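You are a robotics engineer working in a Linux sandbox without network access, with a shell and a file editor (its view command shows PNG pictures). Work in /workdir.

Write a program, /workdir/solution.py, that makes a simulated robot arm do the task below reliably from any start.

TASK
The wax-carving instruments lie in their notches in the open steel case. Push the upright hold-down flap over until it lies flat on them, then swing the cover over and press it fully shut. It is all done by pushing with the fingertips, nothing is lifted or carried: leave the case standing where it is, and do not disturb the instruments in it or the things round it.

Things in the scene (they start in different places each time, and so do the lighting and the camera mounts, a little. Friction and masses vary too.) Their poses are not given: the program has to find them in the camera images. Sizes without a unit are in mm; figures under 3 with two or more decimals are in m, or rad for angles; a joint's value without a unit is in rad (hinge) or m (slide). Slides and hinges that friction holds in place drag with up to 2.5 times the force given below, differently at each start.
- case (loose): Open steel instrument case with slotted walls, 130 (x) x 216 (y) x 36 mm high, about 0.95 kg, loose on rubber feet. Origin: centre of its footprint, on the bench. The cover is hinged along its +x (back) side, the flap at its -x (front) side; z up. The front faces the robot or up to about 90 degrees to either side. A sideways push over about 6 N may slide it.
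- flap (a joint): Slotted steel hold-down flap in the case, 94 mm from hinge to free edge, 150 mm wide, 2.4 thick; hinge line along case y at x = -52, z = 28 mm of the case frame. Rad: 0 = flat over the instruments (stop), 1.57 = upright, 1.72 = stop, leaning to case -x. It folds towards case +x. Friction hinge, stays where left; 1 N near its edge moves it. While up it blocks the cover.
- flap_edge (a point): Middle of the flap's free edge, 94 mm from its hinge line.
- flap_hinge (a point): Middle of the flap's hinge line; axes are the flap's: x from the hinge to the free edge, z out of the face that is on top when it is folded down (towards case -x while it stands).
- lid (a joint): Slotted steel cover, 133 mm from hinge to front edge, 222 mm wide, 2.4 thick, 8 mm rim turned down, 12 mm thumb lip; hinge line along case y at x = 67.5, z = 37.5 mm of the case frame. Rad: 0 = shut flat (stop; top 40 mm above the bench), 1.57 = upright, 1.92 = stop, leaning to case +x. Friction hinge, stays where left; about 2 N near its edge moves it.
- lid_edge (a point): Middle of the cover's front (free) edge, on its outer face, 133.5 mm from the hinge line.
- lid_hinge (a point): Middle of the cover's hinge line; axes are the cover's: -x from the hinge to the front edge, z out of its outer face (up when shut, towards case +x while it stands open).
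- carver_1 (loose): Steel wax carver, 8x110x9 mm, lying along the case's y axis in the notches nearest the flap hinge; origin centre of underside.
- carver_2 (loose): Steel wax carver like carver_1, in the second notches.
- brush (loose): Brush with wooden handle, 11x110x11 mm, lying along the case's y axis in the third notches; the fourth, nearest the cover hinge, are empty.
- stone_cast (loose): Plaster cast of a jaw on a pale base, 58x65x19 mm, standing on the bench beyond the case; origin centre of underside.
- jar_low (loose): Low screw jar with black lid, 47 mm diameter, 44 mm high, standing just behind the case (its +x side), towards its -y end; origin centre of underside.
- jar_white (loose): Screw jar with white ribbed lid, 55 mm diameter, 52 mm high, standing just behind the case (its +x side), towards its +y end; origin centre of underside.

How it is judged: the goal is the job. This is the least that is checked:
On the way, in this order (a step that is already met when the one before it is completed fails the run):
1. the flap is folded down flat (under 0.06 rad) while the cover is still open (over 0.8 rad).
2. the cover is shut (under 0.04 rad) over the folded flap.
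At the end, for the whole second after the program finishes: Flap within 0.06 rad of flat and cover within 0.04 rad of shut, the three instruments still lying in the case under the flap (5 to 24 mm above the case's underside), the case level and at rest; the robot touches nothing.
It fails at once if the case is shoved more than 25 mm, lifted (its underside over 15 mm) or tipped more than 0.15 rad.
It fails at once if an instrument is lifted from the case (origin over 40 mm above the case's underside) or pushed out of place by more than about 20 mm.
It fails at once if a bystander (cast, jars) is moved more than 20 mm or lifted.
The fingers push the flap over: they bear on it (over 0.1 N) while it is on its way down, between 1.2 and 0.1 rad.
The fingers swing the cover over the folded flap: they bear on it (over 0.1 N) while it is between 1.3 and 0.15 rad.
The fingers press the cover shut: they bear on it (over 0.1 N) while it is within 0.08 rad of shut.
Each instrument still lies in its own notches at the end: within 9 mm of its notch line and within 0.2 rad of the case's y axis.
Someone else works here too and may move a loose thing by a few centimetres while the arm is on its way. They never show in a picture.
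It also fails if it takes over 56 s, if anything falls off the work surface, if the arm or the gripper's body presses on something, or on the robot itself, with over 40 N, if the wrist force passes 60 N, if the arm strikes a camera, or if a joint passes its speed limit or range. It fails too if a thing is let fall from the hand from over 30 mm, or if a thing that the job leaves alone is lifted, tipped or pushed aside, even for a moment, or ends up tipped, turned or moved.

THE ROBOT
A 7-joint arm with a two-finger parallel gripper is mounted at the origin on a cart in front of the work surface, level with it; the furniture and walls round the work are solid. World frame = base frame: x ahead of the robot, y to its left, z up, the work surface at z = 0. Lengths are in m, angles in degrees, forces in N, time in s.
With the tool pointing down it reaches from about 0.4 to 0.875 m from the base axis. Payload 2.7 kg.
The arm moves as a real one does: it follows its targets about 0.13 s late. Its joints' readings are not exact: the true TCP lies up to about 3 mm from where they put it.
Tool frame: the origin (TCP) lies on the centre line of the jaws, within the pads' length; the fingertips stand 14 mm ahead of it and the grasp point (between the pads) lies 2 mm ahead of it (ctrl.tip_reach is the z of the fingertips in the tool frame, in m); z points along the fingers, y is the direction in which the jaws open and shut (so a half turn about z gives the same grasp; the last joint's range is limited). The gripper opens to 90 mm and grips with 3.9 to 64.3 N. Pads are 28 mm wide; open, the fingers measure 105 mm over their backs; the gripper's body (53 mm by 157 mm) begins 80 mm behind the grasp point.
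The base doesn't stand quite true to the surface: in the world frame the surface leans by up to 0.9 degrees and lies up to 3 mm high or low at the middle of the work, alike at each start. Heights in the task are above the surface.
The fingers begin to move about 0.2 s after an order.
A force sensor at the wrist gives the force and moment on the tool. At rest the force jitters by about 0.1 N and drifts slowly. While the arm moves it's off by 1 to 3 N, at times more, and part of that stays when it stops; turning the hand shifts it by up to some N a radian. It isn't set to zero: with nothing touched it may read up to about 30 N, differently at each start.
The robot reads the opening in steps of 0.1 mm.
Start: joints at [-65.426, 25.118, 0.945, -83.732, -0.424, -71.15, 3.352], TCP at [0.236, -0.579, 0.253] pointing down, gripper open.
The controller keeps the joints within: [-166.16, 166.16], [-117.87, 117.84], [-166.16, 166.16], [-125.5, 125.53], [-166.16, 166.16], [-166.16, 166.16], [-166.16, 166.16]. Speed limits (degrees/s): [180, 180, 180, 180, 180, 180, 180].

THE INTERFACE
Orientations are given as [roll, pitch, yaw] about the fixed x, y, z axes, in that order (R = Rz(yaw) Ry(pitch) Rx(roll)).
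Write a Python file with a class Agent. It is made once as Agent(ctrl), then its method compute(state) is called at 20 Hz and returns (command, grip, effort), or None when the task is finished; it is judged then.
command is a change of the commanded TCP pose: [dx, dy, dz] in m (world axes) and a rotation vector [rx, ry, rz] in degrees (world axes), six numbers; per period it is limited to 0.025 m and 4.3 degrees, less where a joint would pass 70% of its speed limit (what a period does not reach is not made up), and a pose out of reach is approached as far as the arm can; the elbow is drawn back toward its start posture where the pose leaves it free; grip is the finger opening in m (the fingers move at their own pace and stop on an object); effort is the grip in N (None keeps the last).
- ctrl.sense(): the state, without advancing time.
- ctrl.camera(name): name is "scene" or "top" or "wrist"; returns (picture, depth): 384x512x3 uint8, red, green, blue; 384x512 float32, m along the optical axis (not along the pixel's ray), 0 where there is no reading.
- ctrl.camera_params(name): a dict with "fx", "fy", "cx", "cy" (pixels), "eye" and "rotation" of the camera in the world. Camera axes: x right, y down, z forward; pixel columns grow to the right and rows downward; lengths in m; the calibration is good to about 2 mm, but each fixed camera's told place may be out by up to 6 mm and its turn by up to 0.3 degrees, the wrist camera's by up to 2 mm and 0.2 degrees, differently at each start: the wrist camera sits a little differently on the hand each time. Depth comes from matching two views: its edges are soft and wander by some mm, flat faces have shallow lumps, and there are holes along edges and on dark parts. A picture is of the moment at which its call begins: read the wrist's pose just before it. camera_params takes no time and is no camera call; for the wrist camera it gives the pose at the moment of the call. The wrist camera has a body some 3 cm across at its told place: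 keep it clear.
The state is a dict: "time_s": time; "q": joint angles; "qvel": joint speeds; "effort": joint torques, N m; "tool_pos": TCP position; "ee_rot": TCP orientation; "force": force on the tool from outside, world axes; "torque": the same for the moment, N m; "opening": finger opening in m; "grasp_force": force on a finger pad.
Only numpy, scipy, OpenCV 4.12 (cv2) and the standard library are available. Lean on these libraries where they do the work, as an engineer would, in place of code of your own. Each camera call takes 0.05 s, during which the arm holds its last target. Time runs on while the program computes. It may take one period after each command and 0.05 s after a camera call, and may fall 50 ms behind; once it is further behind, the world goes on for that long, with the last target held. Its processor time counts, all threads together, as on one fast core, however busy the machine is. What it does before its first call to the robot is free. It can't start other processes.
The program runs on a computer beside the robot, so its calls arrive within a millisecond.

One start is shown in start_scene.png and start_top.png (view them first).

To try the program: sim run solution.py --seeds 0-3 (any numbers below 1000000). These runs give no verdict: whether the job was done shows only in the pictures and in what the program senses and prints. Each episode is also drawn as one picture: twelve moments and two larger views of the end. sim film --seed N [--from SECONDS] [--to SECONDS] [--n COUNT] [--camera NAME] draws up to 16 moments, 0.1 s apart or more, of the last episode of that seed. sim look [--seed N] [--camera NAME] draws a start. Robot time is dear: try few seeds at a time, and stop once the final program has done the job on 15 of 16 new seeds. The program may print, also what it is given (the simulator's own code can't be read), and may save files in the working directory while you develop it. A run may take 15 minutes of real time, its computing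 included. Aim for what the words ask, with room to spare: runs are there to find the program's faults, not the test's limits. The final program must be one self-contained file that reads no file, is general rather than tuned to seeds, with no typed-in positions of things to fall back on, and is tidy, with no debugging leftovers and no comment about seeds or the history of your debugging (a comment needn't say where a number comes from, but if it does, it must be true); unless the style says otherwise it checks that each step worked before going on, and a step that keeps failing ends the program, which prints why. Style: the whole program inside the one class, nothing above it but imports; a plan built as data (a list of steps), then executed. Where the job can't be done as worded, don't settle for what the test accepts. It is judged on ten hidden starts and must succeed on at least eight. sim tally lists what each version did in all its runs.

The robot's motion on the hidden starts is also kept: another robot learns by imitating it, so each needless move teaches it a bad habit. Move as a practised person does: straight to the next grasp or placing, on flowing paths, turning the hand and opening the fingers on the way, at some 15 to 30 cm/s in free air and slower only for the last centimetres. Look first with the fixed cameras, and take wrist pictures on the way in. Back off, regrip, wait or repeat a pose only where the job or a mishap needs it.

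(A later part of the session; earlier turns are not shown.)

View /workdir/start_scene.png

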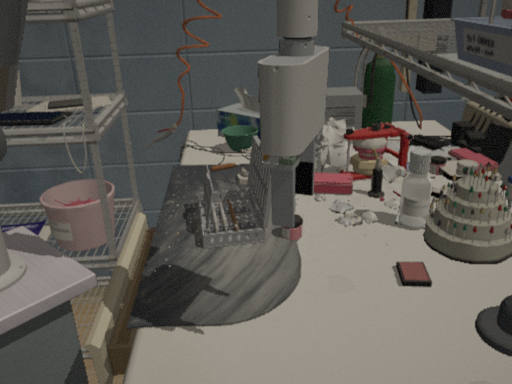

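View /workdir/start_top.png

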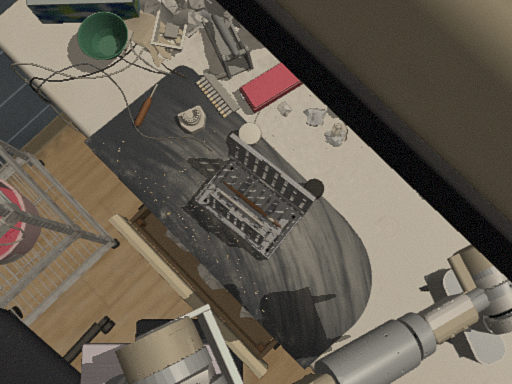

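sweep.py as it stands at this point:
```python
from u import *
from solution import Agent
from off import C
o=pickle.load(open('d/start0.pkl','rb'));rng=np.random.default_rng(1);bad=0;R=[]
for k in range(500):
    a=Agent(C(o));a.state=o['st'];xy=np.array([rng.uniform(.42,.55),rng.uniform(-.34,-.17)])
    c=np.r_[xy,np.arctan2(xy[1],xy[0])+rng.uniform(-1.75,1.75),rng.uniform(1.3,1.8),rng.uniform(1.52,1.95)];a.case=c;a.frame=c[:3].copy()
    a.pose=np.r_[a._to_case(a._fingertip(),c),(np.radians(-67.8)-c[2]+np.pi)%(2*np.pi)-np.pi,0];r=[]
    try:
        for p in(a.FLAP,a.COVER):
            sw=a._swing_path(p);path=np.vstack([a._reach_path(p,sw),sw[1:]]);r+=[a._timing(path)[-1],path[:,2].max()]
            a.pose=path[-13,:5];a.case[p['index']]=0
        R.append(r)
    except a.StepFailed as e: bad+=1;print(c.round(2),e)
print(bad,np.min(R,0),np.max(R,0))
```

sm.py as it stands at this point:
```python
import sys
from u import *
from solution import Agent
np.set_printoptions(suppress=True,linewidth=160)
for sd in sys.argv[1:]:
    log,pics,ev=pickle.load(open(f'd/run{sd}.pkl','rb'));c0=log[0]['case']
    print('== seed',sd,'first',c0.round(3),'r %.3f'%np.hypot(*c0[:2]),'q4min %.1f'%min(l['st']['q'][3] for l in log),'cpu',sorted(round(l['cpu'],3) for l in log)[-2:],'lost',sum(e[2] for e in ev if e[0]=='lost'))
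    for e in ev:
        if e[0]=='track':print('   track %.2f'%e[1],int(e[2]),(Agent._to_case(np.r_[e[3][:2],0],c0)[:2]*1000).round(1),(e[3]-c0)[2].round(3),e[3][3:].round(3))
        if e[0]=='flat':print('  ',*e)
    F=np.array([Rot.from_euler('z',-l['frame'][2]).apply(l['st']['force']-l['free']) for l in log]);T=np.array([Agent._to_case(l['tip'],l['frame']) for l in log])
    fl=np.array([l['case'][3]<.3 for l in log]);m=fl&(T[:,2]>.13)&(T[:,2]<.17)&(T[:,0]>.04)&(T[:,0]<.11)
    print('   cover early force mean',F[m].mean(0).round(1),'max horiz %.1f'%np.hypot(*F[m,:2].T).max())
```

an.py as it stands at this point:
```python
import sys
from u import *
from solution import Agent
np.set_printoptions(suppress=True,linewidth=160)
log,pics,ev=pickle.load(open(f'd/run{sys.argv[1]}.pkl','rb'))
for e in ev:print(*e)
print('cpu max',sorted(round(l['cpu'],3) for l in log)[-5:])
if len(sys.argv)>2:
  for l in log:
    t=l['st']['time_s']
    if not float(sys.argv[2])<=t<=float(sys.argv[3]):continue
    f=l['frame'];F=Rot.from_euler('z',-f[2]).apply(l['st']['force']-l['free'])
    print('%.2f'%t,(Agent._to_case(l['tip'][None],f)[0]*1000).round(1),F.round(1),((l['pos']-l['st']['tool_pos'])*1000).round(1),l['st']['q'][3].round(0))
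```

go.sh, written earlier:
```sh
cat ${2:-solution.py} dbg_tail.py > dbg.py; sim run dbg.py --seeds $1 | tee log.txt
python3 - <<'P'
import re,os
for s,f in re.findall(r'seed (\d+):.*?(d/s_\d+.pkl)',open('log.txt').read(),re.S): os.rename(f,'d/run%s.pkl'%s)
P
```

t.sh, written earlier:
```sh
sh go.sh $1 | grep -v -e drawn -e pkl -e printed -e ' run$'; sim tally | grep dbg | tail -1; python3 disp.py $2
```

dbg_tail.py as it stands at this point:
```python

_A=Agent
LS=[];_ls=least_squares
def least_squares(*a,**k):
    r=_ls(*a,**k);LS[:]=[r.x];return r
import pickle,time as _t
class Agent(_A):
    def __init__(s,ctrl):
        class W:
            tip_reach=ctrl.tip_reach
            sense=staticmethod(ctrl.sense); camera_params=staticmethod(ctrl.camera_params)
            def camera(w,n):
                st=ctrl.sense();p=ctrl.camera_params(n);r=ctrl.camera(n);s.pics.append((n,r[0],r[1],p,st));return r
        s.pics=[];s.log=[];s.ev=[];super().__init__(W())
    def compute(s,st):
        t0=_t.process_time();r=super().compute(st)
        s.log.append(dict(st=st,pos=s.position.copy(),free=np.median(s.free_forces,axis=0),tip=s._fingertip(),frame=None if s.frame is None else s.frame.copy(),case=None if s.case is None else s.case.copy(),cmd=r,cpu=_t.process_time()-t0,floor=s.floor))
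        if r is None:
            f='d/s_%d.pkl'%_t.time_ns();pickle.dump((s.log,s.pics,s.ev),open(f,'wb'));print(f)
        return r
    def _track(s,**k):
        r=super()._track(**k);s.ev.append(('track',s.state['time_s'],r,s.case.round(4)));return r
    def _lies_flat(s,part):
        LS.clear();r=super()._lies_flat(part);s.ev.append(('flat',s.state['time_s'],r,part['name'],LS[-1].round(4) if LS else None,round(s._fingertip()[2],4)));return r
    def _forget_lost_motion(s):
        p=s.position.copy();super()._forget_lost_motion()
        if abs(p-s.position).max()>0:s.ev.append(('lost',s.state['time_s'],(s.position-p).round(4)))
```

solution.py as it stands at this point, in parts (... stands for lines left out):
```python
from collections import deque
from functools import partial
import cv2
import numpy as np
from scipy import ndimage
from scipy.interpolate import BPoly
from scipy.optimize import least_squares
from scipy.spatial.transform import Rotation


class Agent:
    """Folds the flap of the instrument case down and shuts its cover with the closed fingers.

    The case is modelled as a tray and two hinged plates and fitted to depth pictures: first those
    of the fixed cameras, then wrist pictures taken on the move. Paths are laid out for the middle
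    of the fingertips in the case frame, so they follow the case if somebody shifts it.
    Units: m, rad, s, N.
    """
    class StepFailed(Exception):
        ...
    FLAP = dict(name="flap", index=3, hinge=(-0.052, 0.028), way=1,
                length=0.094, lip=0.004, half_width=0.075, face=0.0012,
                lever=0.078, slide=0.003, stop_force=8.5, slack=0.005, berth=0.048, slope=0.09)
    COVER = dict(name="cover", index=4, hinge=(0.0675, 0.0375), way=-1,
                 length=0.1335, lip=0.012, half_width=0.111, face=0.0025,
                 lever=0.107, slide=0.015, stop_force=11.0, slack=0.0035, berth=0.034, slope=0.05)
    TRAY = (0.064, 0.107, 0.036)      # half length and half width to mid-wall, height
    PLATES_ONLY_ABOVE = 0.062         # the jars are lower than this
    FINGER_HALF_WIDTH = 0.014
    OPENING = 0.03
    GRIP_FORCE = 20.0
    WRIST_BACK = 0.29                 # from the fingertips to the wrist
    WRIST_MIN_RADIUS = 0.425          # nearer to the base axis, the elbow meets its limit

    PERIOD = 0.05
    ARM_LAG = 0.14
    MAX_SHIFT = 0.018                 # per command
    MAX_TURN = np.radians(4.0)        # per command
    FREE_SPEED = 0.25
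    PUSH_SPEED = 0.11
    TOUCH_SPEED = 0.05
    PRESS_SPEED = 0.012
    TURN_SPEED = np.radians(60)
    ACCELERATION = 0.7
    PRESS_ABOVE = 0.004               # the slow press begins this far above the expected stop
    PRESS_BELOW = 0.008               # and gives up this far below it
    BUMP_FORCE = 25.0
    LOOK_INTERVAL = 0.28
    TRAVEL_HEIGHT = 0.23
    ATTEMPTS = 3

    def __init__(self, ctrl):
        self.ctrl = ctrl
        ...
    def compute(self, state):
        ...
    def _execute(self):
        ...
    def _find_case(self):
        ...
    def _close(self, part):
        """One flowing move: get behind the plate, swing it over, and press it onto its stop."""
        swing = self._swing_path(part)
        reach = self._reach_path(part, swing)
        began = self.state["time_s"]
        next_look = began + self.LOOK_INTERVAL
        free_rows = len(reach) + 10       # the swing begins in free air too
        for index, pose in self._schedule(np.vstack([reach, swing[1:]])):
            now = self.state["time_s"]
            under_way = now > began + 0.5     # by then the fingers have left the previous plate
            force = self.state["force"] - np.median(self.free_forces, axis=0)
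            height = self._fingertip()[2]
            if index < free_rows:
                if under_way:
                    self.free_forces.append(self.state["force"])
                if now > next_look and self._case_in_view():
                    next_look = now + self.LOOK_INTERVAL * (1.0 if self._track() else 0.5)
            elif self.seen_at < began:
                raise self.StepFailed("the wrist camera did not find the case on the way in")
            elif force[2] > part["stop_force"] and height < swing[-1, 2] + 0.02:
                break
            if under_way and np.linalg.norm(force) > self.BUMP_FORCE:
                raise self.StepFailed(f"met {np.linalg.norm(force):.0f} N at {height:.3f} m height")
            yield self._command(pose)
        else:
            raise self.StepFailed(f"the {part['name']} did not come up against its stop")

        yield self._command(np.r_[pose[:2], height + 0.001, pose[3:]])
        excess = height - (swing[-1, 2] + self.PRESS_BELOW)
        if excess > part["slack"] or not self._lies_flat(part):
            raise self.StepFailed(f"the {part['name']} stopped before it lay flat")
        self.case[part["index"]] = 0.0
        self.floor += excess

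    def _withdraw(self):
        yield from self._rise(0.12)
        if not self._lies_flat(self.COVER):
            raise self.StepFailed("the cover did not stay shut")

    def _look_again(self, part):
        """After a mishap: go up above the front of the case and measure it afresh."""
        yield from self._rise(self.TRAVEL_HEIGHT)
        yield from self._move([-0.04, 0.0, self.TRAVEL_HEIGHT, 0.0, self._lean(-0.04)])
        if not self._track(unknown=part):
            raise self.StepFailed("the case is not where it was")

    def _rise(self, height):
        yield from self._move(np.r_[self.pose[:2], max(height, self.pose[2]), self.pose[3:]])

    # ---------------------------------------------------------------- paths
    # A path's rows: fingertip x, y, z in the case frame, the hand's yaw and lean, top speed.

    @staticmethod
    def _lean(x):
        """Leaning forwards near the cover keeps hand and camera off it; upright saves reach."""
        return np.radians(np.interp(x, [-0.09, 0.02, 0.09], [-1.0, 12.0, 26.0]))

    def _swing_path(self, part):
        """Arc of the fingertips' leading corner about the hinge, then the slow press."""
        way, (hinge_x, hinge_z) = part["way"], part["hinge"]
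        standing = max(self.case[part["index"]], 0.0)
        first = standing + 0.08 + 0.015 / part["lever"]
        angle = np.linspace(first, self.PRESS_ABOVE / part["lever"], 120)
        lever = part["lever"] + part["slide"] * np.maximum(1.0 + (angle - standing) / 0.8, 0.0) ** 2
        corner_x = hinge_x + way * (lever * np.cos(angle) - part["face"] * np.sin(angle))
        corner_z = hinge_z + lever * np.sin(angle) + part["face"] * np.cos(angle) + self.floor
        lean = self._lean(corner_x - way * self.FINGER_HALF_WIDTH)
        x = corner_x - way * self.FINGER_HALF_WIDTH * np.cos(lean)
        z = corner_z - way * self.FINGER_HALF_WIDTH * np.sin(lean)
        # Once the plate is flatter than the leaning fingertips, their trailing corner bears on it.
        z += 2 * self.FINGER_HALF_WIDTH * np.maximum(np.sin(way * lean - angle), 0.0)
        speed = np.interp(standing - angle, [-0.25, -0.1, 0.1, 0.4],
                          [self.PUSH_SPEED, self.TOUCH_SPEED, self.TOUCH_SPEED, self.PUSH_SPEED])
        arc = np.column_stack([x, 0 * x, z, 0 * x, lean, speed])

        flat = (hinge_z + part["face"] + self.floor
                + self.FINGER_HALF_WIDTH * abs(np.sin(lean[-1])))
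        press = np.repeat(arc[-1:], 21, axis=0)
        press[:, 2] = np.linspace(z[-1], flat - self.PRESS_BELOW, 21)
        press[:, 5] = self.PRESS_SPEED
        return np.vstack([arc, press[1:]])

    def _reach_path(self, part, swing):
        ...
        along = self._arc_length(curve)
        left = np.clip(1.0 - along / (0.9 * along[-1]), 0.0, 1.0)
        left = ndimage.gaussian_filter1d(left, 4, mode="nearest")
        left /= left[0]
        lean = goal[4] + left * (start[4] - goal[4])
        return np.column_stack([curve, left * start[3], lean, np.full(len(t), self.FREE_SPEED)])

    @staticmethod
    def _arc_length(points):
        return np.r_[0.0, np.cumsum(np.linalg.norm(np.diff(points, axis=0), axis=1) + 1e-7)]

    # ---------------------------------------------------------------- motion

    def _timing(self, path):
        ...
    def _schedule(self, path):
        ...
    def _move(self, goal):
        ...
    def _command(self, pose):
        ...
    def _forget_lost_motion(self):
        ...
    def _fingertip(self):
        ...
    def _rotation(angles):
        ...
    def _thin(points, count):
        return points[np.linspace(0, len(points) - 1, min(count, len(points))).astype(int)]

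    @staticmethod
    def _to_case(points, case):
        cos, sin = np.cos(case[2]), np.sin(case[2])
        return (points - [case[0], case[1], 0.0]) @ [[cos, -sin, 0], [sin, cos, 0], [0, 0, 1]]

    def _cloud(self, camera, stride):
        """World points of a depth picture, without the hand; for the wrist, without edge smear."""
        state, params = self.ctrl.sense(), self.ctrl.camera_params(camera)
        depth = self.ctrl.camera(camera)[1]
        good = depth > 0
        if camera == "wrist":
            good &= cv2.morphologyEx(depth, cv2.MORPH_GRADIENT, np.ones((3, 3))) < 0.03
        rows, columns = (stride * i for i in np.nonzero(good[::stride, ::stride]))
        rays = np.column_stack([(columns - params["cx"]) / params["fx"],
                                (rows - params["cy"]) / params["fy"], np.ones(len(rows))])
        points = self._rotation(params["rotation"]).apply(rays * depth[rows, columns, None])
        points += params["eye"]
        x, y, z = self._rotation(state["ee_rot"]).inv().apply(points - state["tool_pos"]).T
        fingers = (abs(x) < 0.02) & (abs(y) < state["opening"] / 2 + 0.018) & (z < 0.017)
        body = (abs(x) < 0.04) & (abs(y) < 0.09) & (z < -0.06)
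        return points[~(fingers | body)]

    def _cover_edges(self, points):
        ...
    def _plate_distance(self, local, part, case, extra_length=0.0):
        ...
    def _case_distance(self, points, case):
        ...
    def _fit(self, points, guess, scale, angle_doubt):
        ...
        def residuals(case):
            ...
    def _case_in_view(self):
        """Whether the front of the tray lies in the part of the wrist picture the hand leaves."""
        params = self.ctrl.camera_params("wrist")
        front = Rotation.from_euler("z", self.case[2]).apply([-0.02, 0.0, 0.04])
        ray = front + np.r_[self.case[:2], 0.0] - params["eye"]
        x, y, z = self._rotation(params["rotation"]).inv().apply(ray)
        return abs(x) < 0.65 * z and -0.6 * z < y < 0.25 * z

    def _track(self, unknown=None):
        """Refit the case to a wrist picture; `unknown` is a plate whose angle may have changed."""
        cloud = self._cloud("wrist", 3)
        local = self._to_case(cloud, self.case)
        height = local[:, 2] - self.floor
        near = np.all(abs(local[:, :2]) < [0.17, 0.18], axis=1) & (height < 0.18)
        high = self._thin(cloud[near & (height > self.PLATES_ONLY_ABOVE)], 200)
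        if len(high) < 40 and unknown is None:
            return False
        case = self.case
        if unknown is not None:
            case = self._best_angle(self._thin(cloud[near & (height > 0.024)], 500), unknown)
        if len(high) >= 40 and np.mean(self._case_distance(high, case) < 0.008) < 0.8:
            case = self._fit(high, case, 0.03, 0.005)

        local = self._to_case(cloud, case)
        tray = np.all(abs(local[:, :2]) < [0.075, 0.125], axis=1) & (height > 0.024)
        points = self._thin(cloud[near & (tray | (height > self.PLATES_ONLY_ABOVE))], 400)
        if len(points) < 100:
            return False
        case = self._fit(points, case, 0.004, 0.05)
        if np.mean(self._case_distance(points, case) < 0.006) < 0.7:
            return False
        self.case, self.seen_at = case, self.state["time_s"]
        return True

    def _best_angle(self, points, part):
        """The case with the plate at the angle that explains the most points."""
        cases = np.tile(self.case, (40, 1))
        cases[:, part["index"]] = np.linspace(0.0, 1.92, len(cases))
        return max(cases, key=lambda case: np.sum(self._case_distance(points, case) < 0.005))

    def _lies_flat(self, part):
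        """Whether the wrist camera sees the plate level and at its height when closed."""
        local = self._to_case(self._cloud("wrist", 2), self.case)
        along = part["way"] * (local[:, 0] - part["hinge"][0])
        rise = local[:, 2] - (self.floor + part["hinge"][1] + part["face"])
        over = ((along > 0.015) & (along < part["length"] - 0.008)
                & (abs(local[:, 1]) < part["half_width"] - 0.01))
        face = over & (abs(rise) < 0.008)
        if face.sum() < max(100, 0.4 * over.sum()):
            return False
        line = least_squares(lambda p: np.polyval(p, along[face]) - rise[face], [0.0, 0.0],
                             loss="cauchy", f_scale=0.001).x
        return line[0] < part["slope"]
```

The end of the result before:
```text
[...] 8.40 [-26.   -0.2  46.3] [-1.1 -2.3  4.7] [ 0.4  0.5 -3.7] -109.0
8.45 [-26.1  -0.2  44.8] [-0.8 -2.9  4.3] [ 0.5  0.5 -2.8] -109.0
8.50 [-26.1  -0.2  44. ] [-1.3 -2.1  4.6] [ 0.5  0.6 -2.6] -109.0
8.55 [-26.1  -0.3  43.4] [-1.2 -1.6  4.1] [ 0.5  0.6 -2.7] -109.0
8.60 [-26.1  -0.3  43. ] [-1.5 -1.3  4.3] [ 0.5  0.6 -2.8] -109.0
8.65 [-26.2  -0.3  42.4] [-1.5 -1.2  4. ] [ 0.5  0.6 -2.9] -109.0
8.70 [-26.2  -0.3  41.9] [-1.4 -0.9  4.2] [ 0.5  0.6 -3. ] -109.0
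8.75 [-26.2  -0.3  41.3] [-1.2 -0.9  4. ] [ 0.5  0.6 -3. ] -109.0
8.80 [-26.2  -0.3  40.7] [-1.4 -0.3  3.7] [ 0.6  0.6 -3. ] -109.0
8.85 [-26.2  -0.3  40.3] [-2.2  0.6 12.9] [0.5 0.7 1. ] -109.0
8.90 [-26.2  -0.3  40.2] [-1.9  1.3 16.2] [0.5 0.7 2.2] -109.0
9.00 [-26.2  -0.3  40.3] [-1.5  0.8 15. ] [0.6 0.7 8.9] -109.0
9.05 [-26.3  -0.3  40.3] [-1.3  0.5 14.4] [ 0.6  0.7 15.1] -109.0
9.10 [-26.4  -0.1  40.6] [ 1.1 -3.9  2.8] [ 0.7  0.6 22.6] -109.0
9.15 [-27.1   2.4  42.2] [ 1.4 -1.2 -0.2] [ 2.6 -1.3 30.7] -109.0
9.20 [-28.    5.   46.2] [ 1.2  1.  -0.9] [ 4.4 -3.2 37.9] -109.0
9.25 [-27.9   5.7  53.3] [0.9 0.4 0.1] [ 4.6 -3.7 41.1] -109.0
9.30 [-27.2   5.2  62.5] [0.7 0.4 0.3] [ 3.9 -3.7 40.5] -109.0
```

```bash
cd /workdir; python3 - <<'E'
s=open('solution.py').read()
def rep(a,b):
    global s
    assert s.count(a)==1,(a,s.count(a));s=s.replace(a,b)
rep("shuts its cover with the closed fingers.","shuts its cover with the fingertips.")
rep("    OPENING = 0.03\n    GRIP_FORCE = 20.0\n","""    OPENING = 0.03                    # two points of contact keep the case from slewing round
    GRIP_FORCE = 20.0
    MAX_RAKE = np.radians(34)         # between fingers and upright cover; more would jam them
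""")
rep("BUMP_FORCE = 25.0","BUMP_FORCE = 22.0")
rep(s[s.index("    @staticmethod\n    def _lean"):s.index("    def _swing_path")],'''    def _lean(self, x):
        """How far the fingers point towards case +x when their tips are at x.

        Upright at the front saves reach; leaning over the tray keeps hand and camera off the
        cover; leaning more behind the cover lays the fingers against its thumb lip.
        """
        lean = np.radians(np.interp(x, [-0.09, 0.02, 0.09], [-1.0, 12.0, 26.0]))
        return np.minimum(lean, self.MAX_RAKE + np.pi / 2 - self.case[self.COVER["index"]])

''')
rep("""        if excess > part["slack"] or not self._lies_flat(part):
""","""        cloud = self._cloud("wrist", 3)
        if excess > part["slack"] or not self._lies_flat(cloud, part):
""")
rep("        self.floor += excess\n","        self.floor += excess\n        self._track(cloud)\n")
rep("self._lies_flat(self.COVER)",'self._lies_flat(self._cloud("wrist", 3), self.COVER)')
rep("""                    next_look = now + self.LOOK_INTERVAL * (1.0 if self._track() else 0.5)
""","""                    found = self._track(self._cloud("wrist", 3))
                    next_look = now + self.LOOK_INTERVAL * (1.0 if found else 0.5)
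""")
rep("self._track(unknown=part)",'self._track(self._cloud("wrist", 3), unknown=part)')
rep("def _track(self, unknown=None):","def _track(self, cloud, unknown=None):")
rep('''changed."""
        cloud = self._cloud("wrist", 3)
''','''changed."""
''')
rep("def _lies_flat(self, part):","def _lies_flat(self, cloud, part):")
rep('self._to_case(self._cloud("wrist", 2), self.case)','self._to_case(cloud, self.case)')
s=s.replace('self._cloud("wrist", 3)','self._cloud("wrist")').replace("def _cloud(self, camera, stride):","def _cloud(self, camera, stride=3):")
open('solution.py','w').write(s)
d=open('dbg_tail.py').read()
d=d.replace("def _track(s,**k)","def _track(s,c,**k)").replace("_track(**k)","_track(c,**k)").replace("_lies_flat(s,part)","_lies_flat(s,c,part)").replace("_lies_flat(part)","_lies_flat(c,part)")
open('dbg_tail.py','w').write(d)
E
OMP_NUM_THREADS=1 python3 sweep.py | tail -3; awk 'length>100' solution.py; for k in 110 115 10 14; do sh t.sh $k $k; done; python3 sm.py 110 115 10 14; python3 an.py 110 6.5 7.3 | grep -v -e track -e lost
```

```text
0 [4.05595581 0.2376271  5.080371   0.21572848] [5.7904669  0.29256582 5.6551012  0.22417879]
seed 110: ran (11.5 s)
  peaks (forces smoothed over 0.04 s; joint_speed as a share of its limit): {'wrist_N': 15.67, 'joint_speed': 0.17}
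    The flap is down and the cover is shut.
version 17, dbg.py: 1 runs, on seeds 110; peak wrist force 16 N, highest fall 0 mm, largest shift of a thing to be left alone 2 mm
110 closed cover centre vs pose before contact: -4.2 1.4 mm, 0.1 deg, size 144 225
seed 115: ran (11.1 s)
  peaks (forces smoothed over 0.04 s; joint_speed as a share of its limit): {'wrist_N': 15.52, 'joint_speed': 0.24}
    The flap is down and the cover is shut.
version 17, dbg.py: 2 runs, on seeds 110,115; peak wrist force 16 N, highest fall 0 mm, largest shift of a thing to be left alone 3 mm
115 closed cover centre vs pose before contact: -1.8 1.0 mm, -0.2 deg, size 222 143
seed 10: ran (11.85 s)
  peaks (forces smoothed over 0.04 s; joint_speed as a share of its limit): {'wrist_N': 17.74, 'joint_speed': 0.24}
    The flap is down and the cover is shut.
version 17, dbg.py: 3 runs, on seeds 10,110,115; peak wrist force 18 N, highest fall 0 mm, largest shift of a thing to be left alone 3 mm
10 closed cover centre vs pose before contact: -3.0 1.0 mm, -0.1 deg, size 223 144
seed 14: ran (11.25 s)
  peaks (forces smoothed over 0.04 s; joint_speed as a share of its limit): {'wrist_N': 13.46, 'joint_speed': 0.27}
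    The flap is down and the cover is shut.
version 17, dbg.py: 4 runs, on seeds 10,14,110,115; peak wrist force 18 N, highest fall 0 mm, largest shift of a thing to be left alone 3 mm
14 closed cover centre vs pose before contact: -3.5 1.2 mm, 0.0 deg, size 148 223
== seed 110 first [ 0.503 -0.273 -0.423  1.574  1.744] r 0.573 q4min -116.5 cpu [0.015, 0.05] lost 0
   track 1.40 1 [2.9 5.2] -0.016 [1.584 1.816]
   track 1.70 1 [3.3 5.3] -0.015 [1.585 1.816]
   track 2.00 1 [4.3 5.9] -0.02 [1.593 1.816]
   flat 4.3 True flap [-0.0143  0.0004] 0.0311
   track 4.30 1 [1.6 5.4] -0.017 [0.02  1.792]
   track 4.75 1 [3.1 5.6] -0.017 [0.022 1.771]
   track 5.05 1 [3.5 5.3] -0.017 [0.016 1.768]
   flat 9.3 True cover [-0.0121  0.0017] 0.0404
   track 9.30 0 [3.5 5.3] -0.017 [0.016 0.   ]
   flat 10.15 True cover [-0.012   0.0021] 0.1183
   cover early force mean [3.7 1.1 6.8] max horiz 5.3
== seed 115 first [ 0.497 -0.26   0.469  1.446  1.702] r 0.561 q4min -111.7 cpu [0.016, 0.048] lost 0
   track 1.35 1 [1.  0.3] 0.013 [1.443 1.702]
   track 1.65 1 [1.3 0.9] 0.013 [1.445 1.702]
   track 1.95 1 [1.7 2.2] 0.014 [1.446 1.702]
   flat 4.05 True flap [-0.0016 -0.0021] 0.0309
   track 4.05 1 [2.2 2.9] 0.008 [-0.004  1.683]
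   track 4.55 1 [3.1 2.7] 0.009 [-0.004  1.691]
   track 4.85 1 [3.5 3.3] 0.014 [-0.001  1.69 ]
   flat 8.9 True cover [-0.0164 -0.0002] 0.0402
   track 8.90 0 [3.5 3.3] 0.014 [-0.001  0.   ]
   flat 9.75 True cover [-0.0149  0.0002] 0.1183
   cover early force mean [3.5 1.6 5.9] max horiz 5.9
== seed 10 first [ 0.512 -0.305 -1.471  1.635  1.761] r 0.596 q4min -105.4 cpu [0.014, 0.053] lost [-0.0003 -0.0004  0.0008]
   track 0.95 1 [ 3.2 -1.1] 0.005 [1.63  1.759]
   track 1.25 1 [ 1.6 -0.3] 0.003 [1.602 1.756]
   track 1.55 1 [ 0.7 -0.3] 0.009 [1.594 1.747]
   track 1.85 1 [ 0.8 -0.5] 0.005 [1.604 1.748]
   track 2.15 1 [-0.3  0.3] 0.007 [1.594 1.771]
   track 2.45 1 [-1.3 -0.2] 0.008 [1.589 1.765]
   flat 4.75 True flap [-0.0374  0.0001] 0.0305
   track 4.75 1 [-0.9 -0.4] 0.004 [-0.006  1.778]
   track 5.25 1 [0.7 0.1] 0.005 [0.004 1.749]
   track 5.55 1 [0.6 0.3] 0.007 [0.001 1.749]
   flat 9.65 True cover [ 0.0019 -0.0006] 0.0404
   track 9.65 0 [0.6 0.3] 0.007 [0.001 0.   ]
   flat 10.5 True cover [ 0.0037 -0.0007] 0.1173
   cover early force mean [ 1.8 -0.5  4. ] max horiz 3.1
== seed 14 first [ 0.502 -0.28   0.588  1.501  1.596] r 0.575 q4min -107.6 cpu [0.015, 0.05] lost [-0.0001 -0.0002  0.0002]
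   track 1.40 1 [-4.6 -7.4] 0.007 [1.474 1.596]
   track 1.70 1 [-4.6 -7.7] 0.007 [1.474 1.596]
   track 2.00 1 [-4.3 -7.1] 0.006 [1.475 1.596]
   flat 4.25 True flap [ 0.0132 -0.0028] 0.0294
   track 4.25 1 [-5.4 -6.7] 0.004 [0.021 1.627]
   track 4.75 1 [-4.2 -6.8] 0.003 [0.021 1.601]
   track 5.05 1 [-4.2 -6.5] 0.007 [0.02 1.6 ]
   flat 9.05 True cover [-0.0157  0.0014] 0.0387
   track 9.05 0 [-4.2 -6.5] 0.007 [0.02 0.  ]
   flat 9.9 True cover [-0.0136  0.0018] 0.1184
   cover early force mean [ 1.2 -0.2  3. ] max horiz 3.5
flat 4.3 True flap [-0.0143  0.0004] 0.0311
flat 9.3 True cover [-0.0121  0.0017] 0.0404
flat 10.15 True cover [-0.012   0.0021] 0.1183
cpu max [0.012, 0.012, 0.012, 0.015, 0.05]
6.50 [120.8  -1.  160.7] [0.5 0.8 0.4] [-7.9  4.9 -0.1] -98.0
6.55 [118.3  -1.  161.1] [ 0.4 -0.1  0.4] [-7.9  4.8 -0.7] -99.0
6.60 [115.8  -0.8 161.4] [ 1.9 -0.1  0. ] [-8.   4.7 -1.1] -99.0
6.65 [114.2  -0.2 161.9] [3.4 1.9 2.4] [-8.9  4.5 -1.9] -99.0
6.70 [112.6   0.5 162.7] [3.7 2.8 3.2] [-10.    4.2  -2.9] -100.0
6.75 [111.    1.2 163.4] [4.8 3.4 4.7] [-11.1   3.9  -3.8] -100.0
6.80 [108.9   1.2 163.8] [4.5 2.8 5.2] [-11.4   4.1  -4.5] -100.0
6.85 [106.7   1.  164. ] [4.4 2.  6.9] [-11.7   4.4  -5.2] -101.0
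6.90 [104.5   0.8 164.2] [4.7 1.8 7.9] [-12.3   4.9  -5.8] -101.0
6.95 [102.3   0.5 164.3] [5.  1.  8.8] [-12.9   5.5  -6.5] -101.0
7.00 [100.    0.2 164.4] [4.2 1.2 9.5] [-13.7   6.2  -7.2] -102.0
7.05 [ 97.5  -0.1 164.4] [4.9 0.8 9.8] [-14.6   7.   -7.9] -102.0
7.10 [ 94.7  -0.5 164.2] [5.  0.9 9.6] [-15.5   7.9  -8.7] -103.0
7.15 [ 91.3  -0.6 163.5] [4.4 0.8 9.8] [-16.3   8.3  -9.1] -103.0
7.20 [ 87.3  -0.4 162.4] [3.5 0.6 8.4] [-17.    8.4  -9.4] -104.0
7.25 [ 83.1  -0.1 161. ] [4.4 1.3 8.2] [-17.7   8.4  -9.7] -104.0
7.30 [ 78.5   0.1 159.4] [3.6 0.9 6.9] [-18.    8.4 -10.1] -105.0
```

```bash
cd /workdir; python3 - <<'E'
t=open('inj.py').read();open('inj2.py','w').write(open('solution.py').read()+t[t.index('\n_B=Agent'):])
E
sh go.sh 15 inj2.py | grep -v -e drawn -e pkl; sim run solution.py --seeds 200-215 | grep -v -e printed -e drawn; sim tally | tail -2; python3 - <<'E'
import cv2,glob,numpy as np
I=[cv2.imread(glob.glob(f'pics/film_*_{s}.png')[0]) for s in range(200,216)]
E=[cv2.resize(i[675:,:600],(480,362)) for i in I]
cv2.imwrite('a.png',np.vstack([np.hstack(E[k*4:k*4+4]) for k in range(4)]))
S=[cv2.resize(np.hstack([i[50:190,70:230],i[50:190,670:830],i[275:415,370:530],i[500:640,970:1130]]),None,fx=1.5,fy=1.5) for i in I]
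cv2.imwrite('b.png',np.vstack([np.hstack(S[k*2:k*2+2]) for k in range(8)]))
E
```

View /workdir/a.png

View /workdir/b.png

```text
seed 15: ran (22.7 s)
  peaks (forces smoothed over 0.04 s; joint_speed as a share of its limit): {'wrist_N': 16.54, 'joint_speed': 0.31}
  printed:
    fold the flap down, attempt 1: injected
    shut the cover, attempt 1: injected
    withdraw, attempt 1: injected
    The flap is down and the cover is shut.
1 run
seed 200: ran (11.8 s)
  peaks (forces smoothed over 0.04 s; joint_speed as a share of its limit): {'wrist_N': 14.21, 'joint_speed': 0.24}
    The flap is down and the cover is shut.
seed 201: ran (11.35 s)
  peaks (forces smoothed over 0.04 s; joint_speed as a share of its limit): {'wrist_N': 14.25, 'joint_speed': 0.16}
    The flap is down and the cover is shut.
seed 202: ran (10.85 s)
  peaks (forces smoothed over 0.04 s; joint_speed as a share of its limit): {'wrist_N': 15.48, 'joint_speed': 0.18}
    The flap is down and the cover is shut.
seed 203: ran (11.6 s)
  peaks (forces smoothed over 0.04 s; joint_speed as a share of its limit): {'wrist_N': 14.98, 'joint_speed': 0.2}
    The flap is down and the cover is shut.
seed 204: ran (11.75 s)
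  peaks (forces smoothed over 0.04 s; joint_speed as a share of its limit): {'wrist_N': 20.26, 'joint_speed': 0.22}
    The flap is down and the cover is shut.
seed 205: ran (11.75 s)
  peaks (forces smoothed over 0.04 s; joint_speed as a share of its limit): {'wrist_N': 17.61, 'joint_speed': 0.22}
    The flap is down and the cover is shut.
seed 206: ran (11.6 s)
  peaks (forces smoothed over 0.04 s; joint_speed as a share of its limit): {'wrist_N': 18.26, 'joint_speed': 0.16}
    The flap is down and the cover is shut.
seed 207: ran (11.05 s)
  peaks (forces smoothed over 0.04 s; joint_speed as a share of its limit): {'wrist_N': 14.4, 'joint_speed': 0.18}
    The flap is down and the cover is shut.
seed 208: ran (11.6 s)
  peaks (forces smoothed over 0.04 s; joint_speed as a share of its limit): {'wrist_N': 16.69, 'joint_speed': 0.17}
    The flap is down and the cover is shut.
seed 209: ran (11.7 s)
  peaks (forces smoothed over 0.04 s; joint_speed as a share of its limit): {'wrist_N': 15.65, 'joint_speed': 0.3}
    The flap is down and the cover is shut.
seed 210: ran (11.1 s)
  peaks (forces smoothed over 0.04 s; joint_speed as a share of its limit): {'wrist_N': 15.67, 'joint_speed': 0.17}
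    The flap is down and the cover is shut.
seed 211: ran (11.05 s)
  peaks (forces smoothed over 0.04 s; joint_speed as a share of its limit): {'wrist_N': 15.32, 'joint_speed': 0.18}
    The flap is down and the cover is shut.
seed 212: ran (11.05 s)
  peaks (forces smoothed over 0.04 s; joint_speed as a share of its limit): {'wrist_N': 14.88, 'joint_speed': 0.26}
    The flap is down and the cover is shut.
seed 213: ran (11.45 s)
  peaks (forces smoothed over 0.04 s; joint_speed as a share of its limit): {'wrist_N': 18.93, 'joint_speed': 0.16}
    The flap is down and the cover is shut.
seed 214: ran (11.35 s)
  peaks (forces smoothed over 0.04 s; joint_speed as a share of its limit): {'wrist_N': 15.75, 'joint_speed': 0.29}
    The flap is down and the cover is shut.
seed 215: ran (11.3 s)
  peaks (forces smoothed over 0.04 s; joint_speed as a share of its limit): {'wrist_N': 15.12, 'joint_speed': 0.28}
    The flap is down and the cover is shut.
16 run
version 18, dbg.py: 1 runs, on seeds 15; peak wrist force 16 N, highest fall 0 mm, largest shift of a thing to be left alone 0 mm
version 19, solution.py as it stands: 16 runs, on seeds 200-215; peak wrist force 20 N, highest fall 0 mm, largest shift of a thing to be left alone 4 mm
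```

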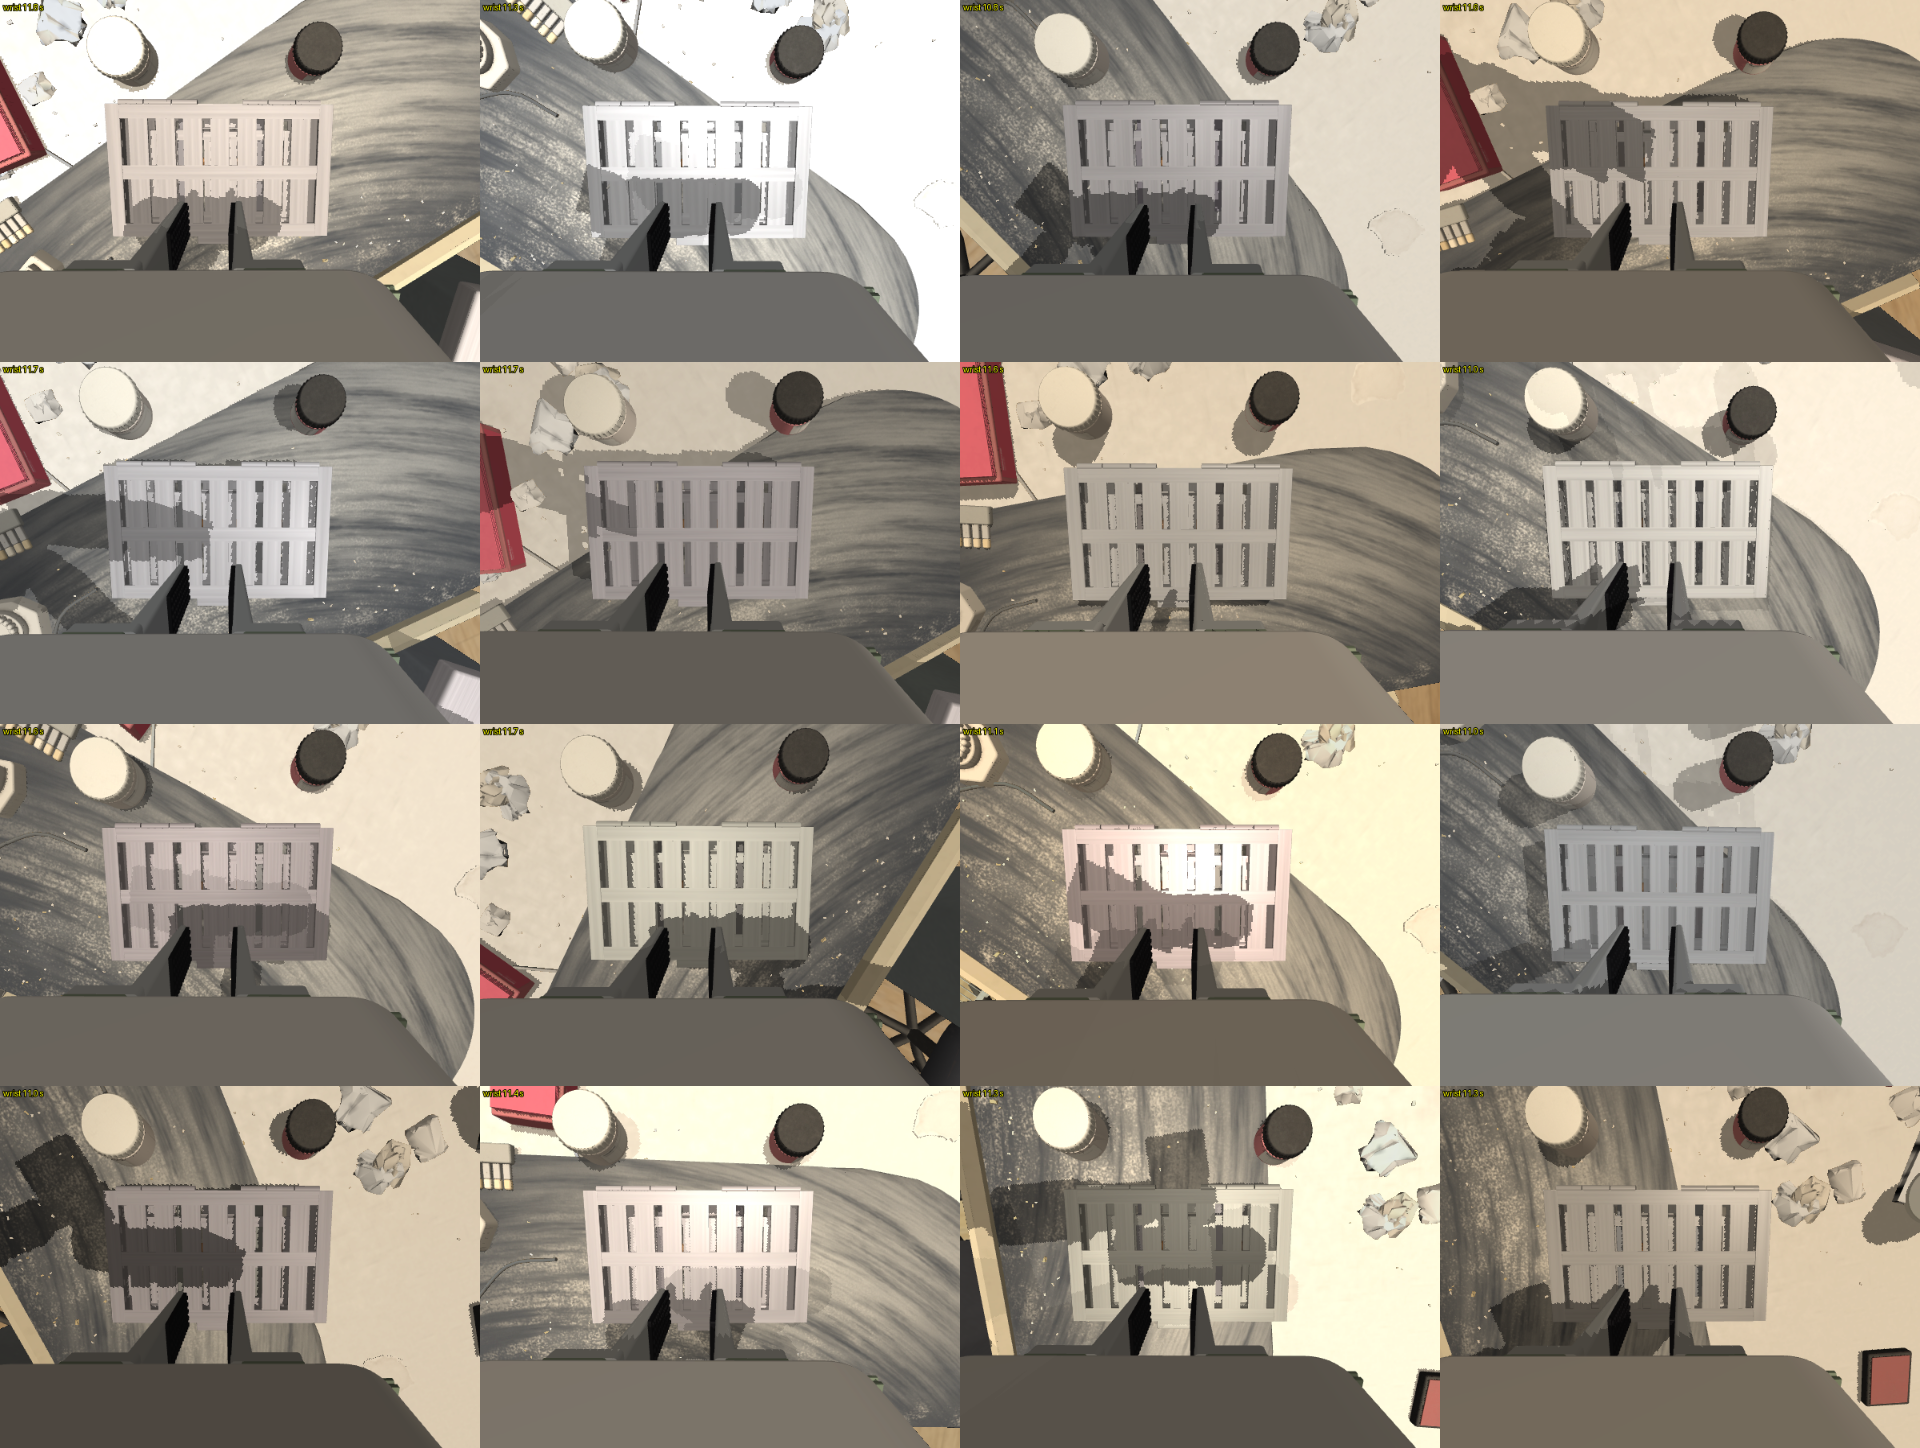

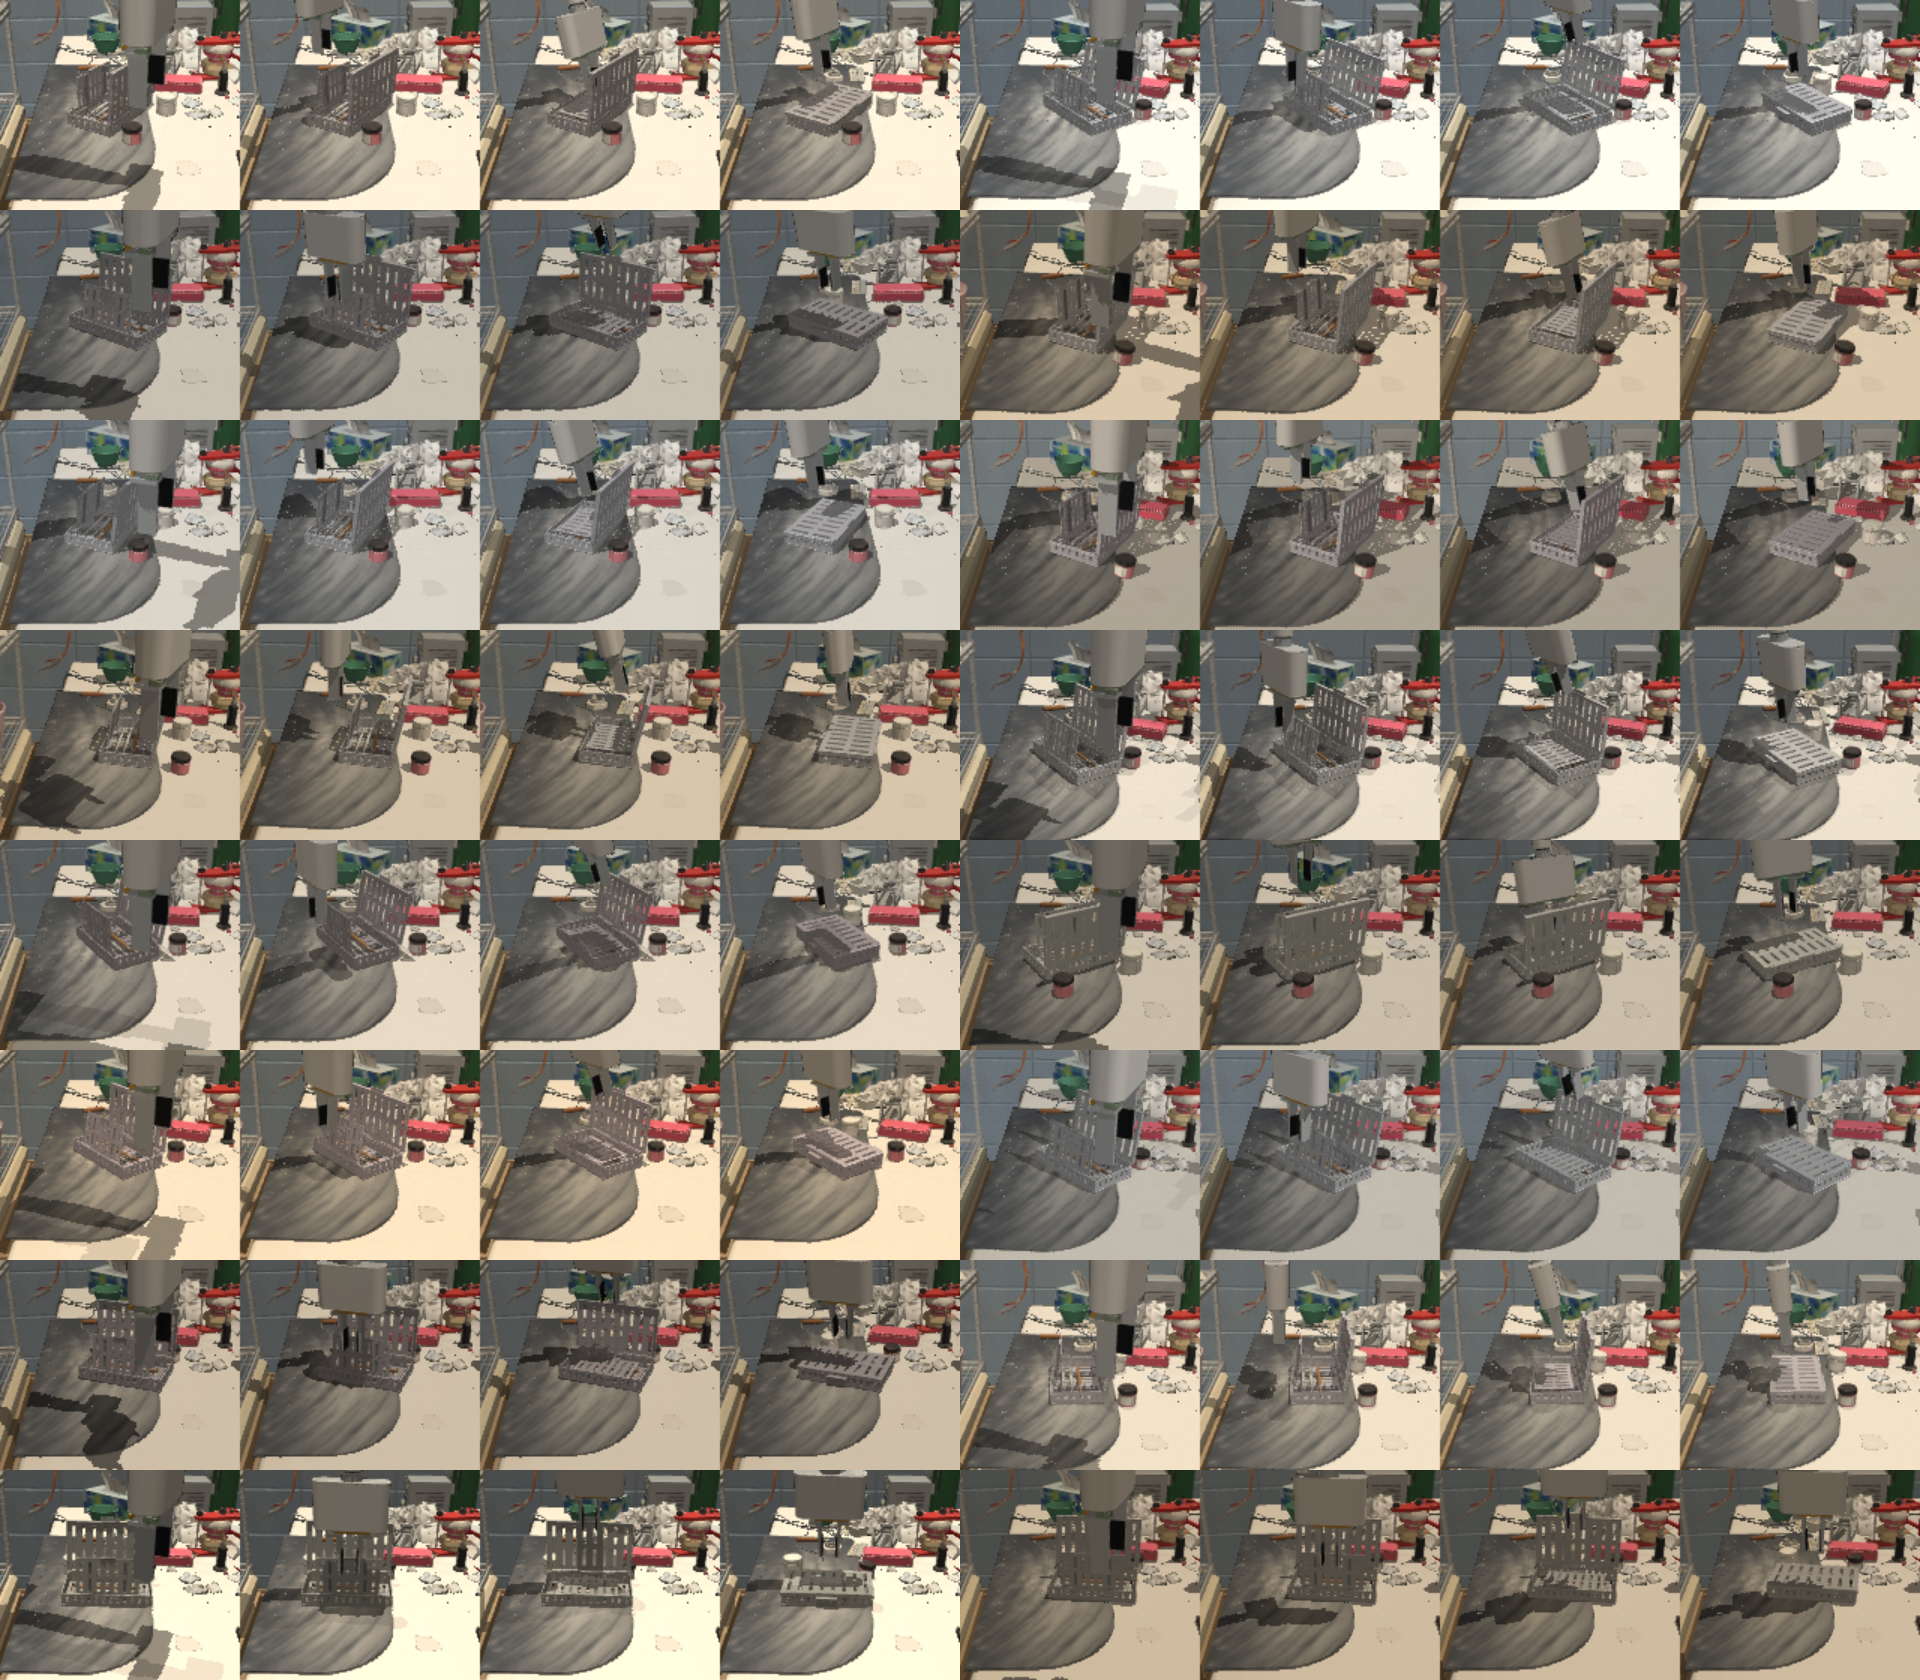

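```bash
cd /workdir; rm -rf d fr.npy inj*.py dbg.py v11.py v14.py __pycache__; grep -n -i -E "seed|debug|open\(|pickle" solution.py; sed -n 1,60p solution.py; sim tally solution.py | tail -1
```

```text
from collections import deque
from functools import partial

import cv2
import numpy as np
from scipy import ndimage
from scipy.interpolate import BPoly
from scipy.optimize import least_squares
from scipy.spatial.transform import Rotation


class Agent:
    """Folds the flap of the instrument case down and shuts its cover with the fingertips.

    The case is modelled as a tray and two hinged plates and fitted to depth pictures: first those
    of the fixed cameras, then wrist pictures taken on the move. Paths are laid out for the middle
    of the fingertips in the case frame, so they follow the case if somebody shifts it.
    Units: m, rad, s, N.
    """

    class StepFailed(Exception):
        """A step did not work; the message says why."""

    # A plate: its place in the vector of the case (x, y, yaw, flap angle, cover angle), its hinge
    # (x, z), the way it folds along case x, its size, and the height of its face over the hinge.
    # lever: how far from the hinge the fingertips bear on it.
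    # slide: how far they slide towards the hinge at first; their friction holds the case down.
    # stop_force, slack: the force that marks its stop, and how much too high that may be felt.
    # berth: how far the fingertips keep from both plates on their way to it.
    # slope: the most it may seem to slope in a depth picture when it is closed.
    FLAP = dict(name="flap", index=3, hinge=(-0.052, 0.028), way=1,
                length=0.094, lip=0.004, half_width=0.075, face=0.0012,
                lever=0.078, slide=0.003, stop_force=8.5, slack=0.005, berth=0.048, slope=0.09)
    COVER = dict(name="cover", index=4, hinge=(0.0675, 0.0375), way=-1,
                 length=0.1335, lip=0.012, half_width=0.111, face=0.0025,
                 lever=0.107, slide=0.015, stop_force=11.0, slack=0.0035, berth=0.034, slope=0.05)
    TRAY = (0.064, 0.107, 0.036)      # half length and half width to mid-wall, height
    PLATES_ONLY_ABOVE = 0.062         # the jars are lower than this
    FINGER_HALF_WIDTH = 0.014
    OPENING = 0.03                    # two points of contact keep the case from slewing round
    GRIP_FORCE = 20.0
    MAX_RAKE = np.radians(34)         # between fingers and upright cover; more would jam them
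    WRIST_BACK = 0.29                 # from the fingertips to the wrist
    WRIST_MIN_RADIUS = 0.425          # nearer to the base axis, the elbow meets its limit

    PERIOD = 0.05
    ARM_LAG = 0.14
    MAX_SHIFT = 0.018                 # per command
    MAX_TURN = np.radians(4.0)        # per command
    FREE_SPEED = 0.25
    PUSH_SPEED = 0.11
    TOUCH_SPEED = 0.05
    PRESS_SPEED = 0.012
    TURN_SPEED = np.radians(60)
    ACCELERATION = 0.7
    PRESS_ABOVE = 0.004               # the slow press begins this far above the expected stop
    PRESS_BELOW = 0.008               # and gives up this far below it
    BUMP_FORCE = 22.0
    LOOK_INTERVAL = 0.28
    TRAVEL_HEIGHT = 0.23
version 19, solution.py as it stands: 16 runs, on seeds 200-215; peak wrist force 20 N, highest fall 0 mm, largest shift of a thing to be left alone 4 mm
```

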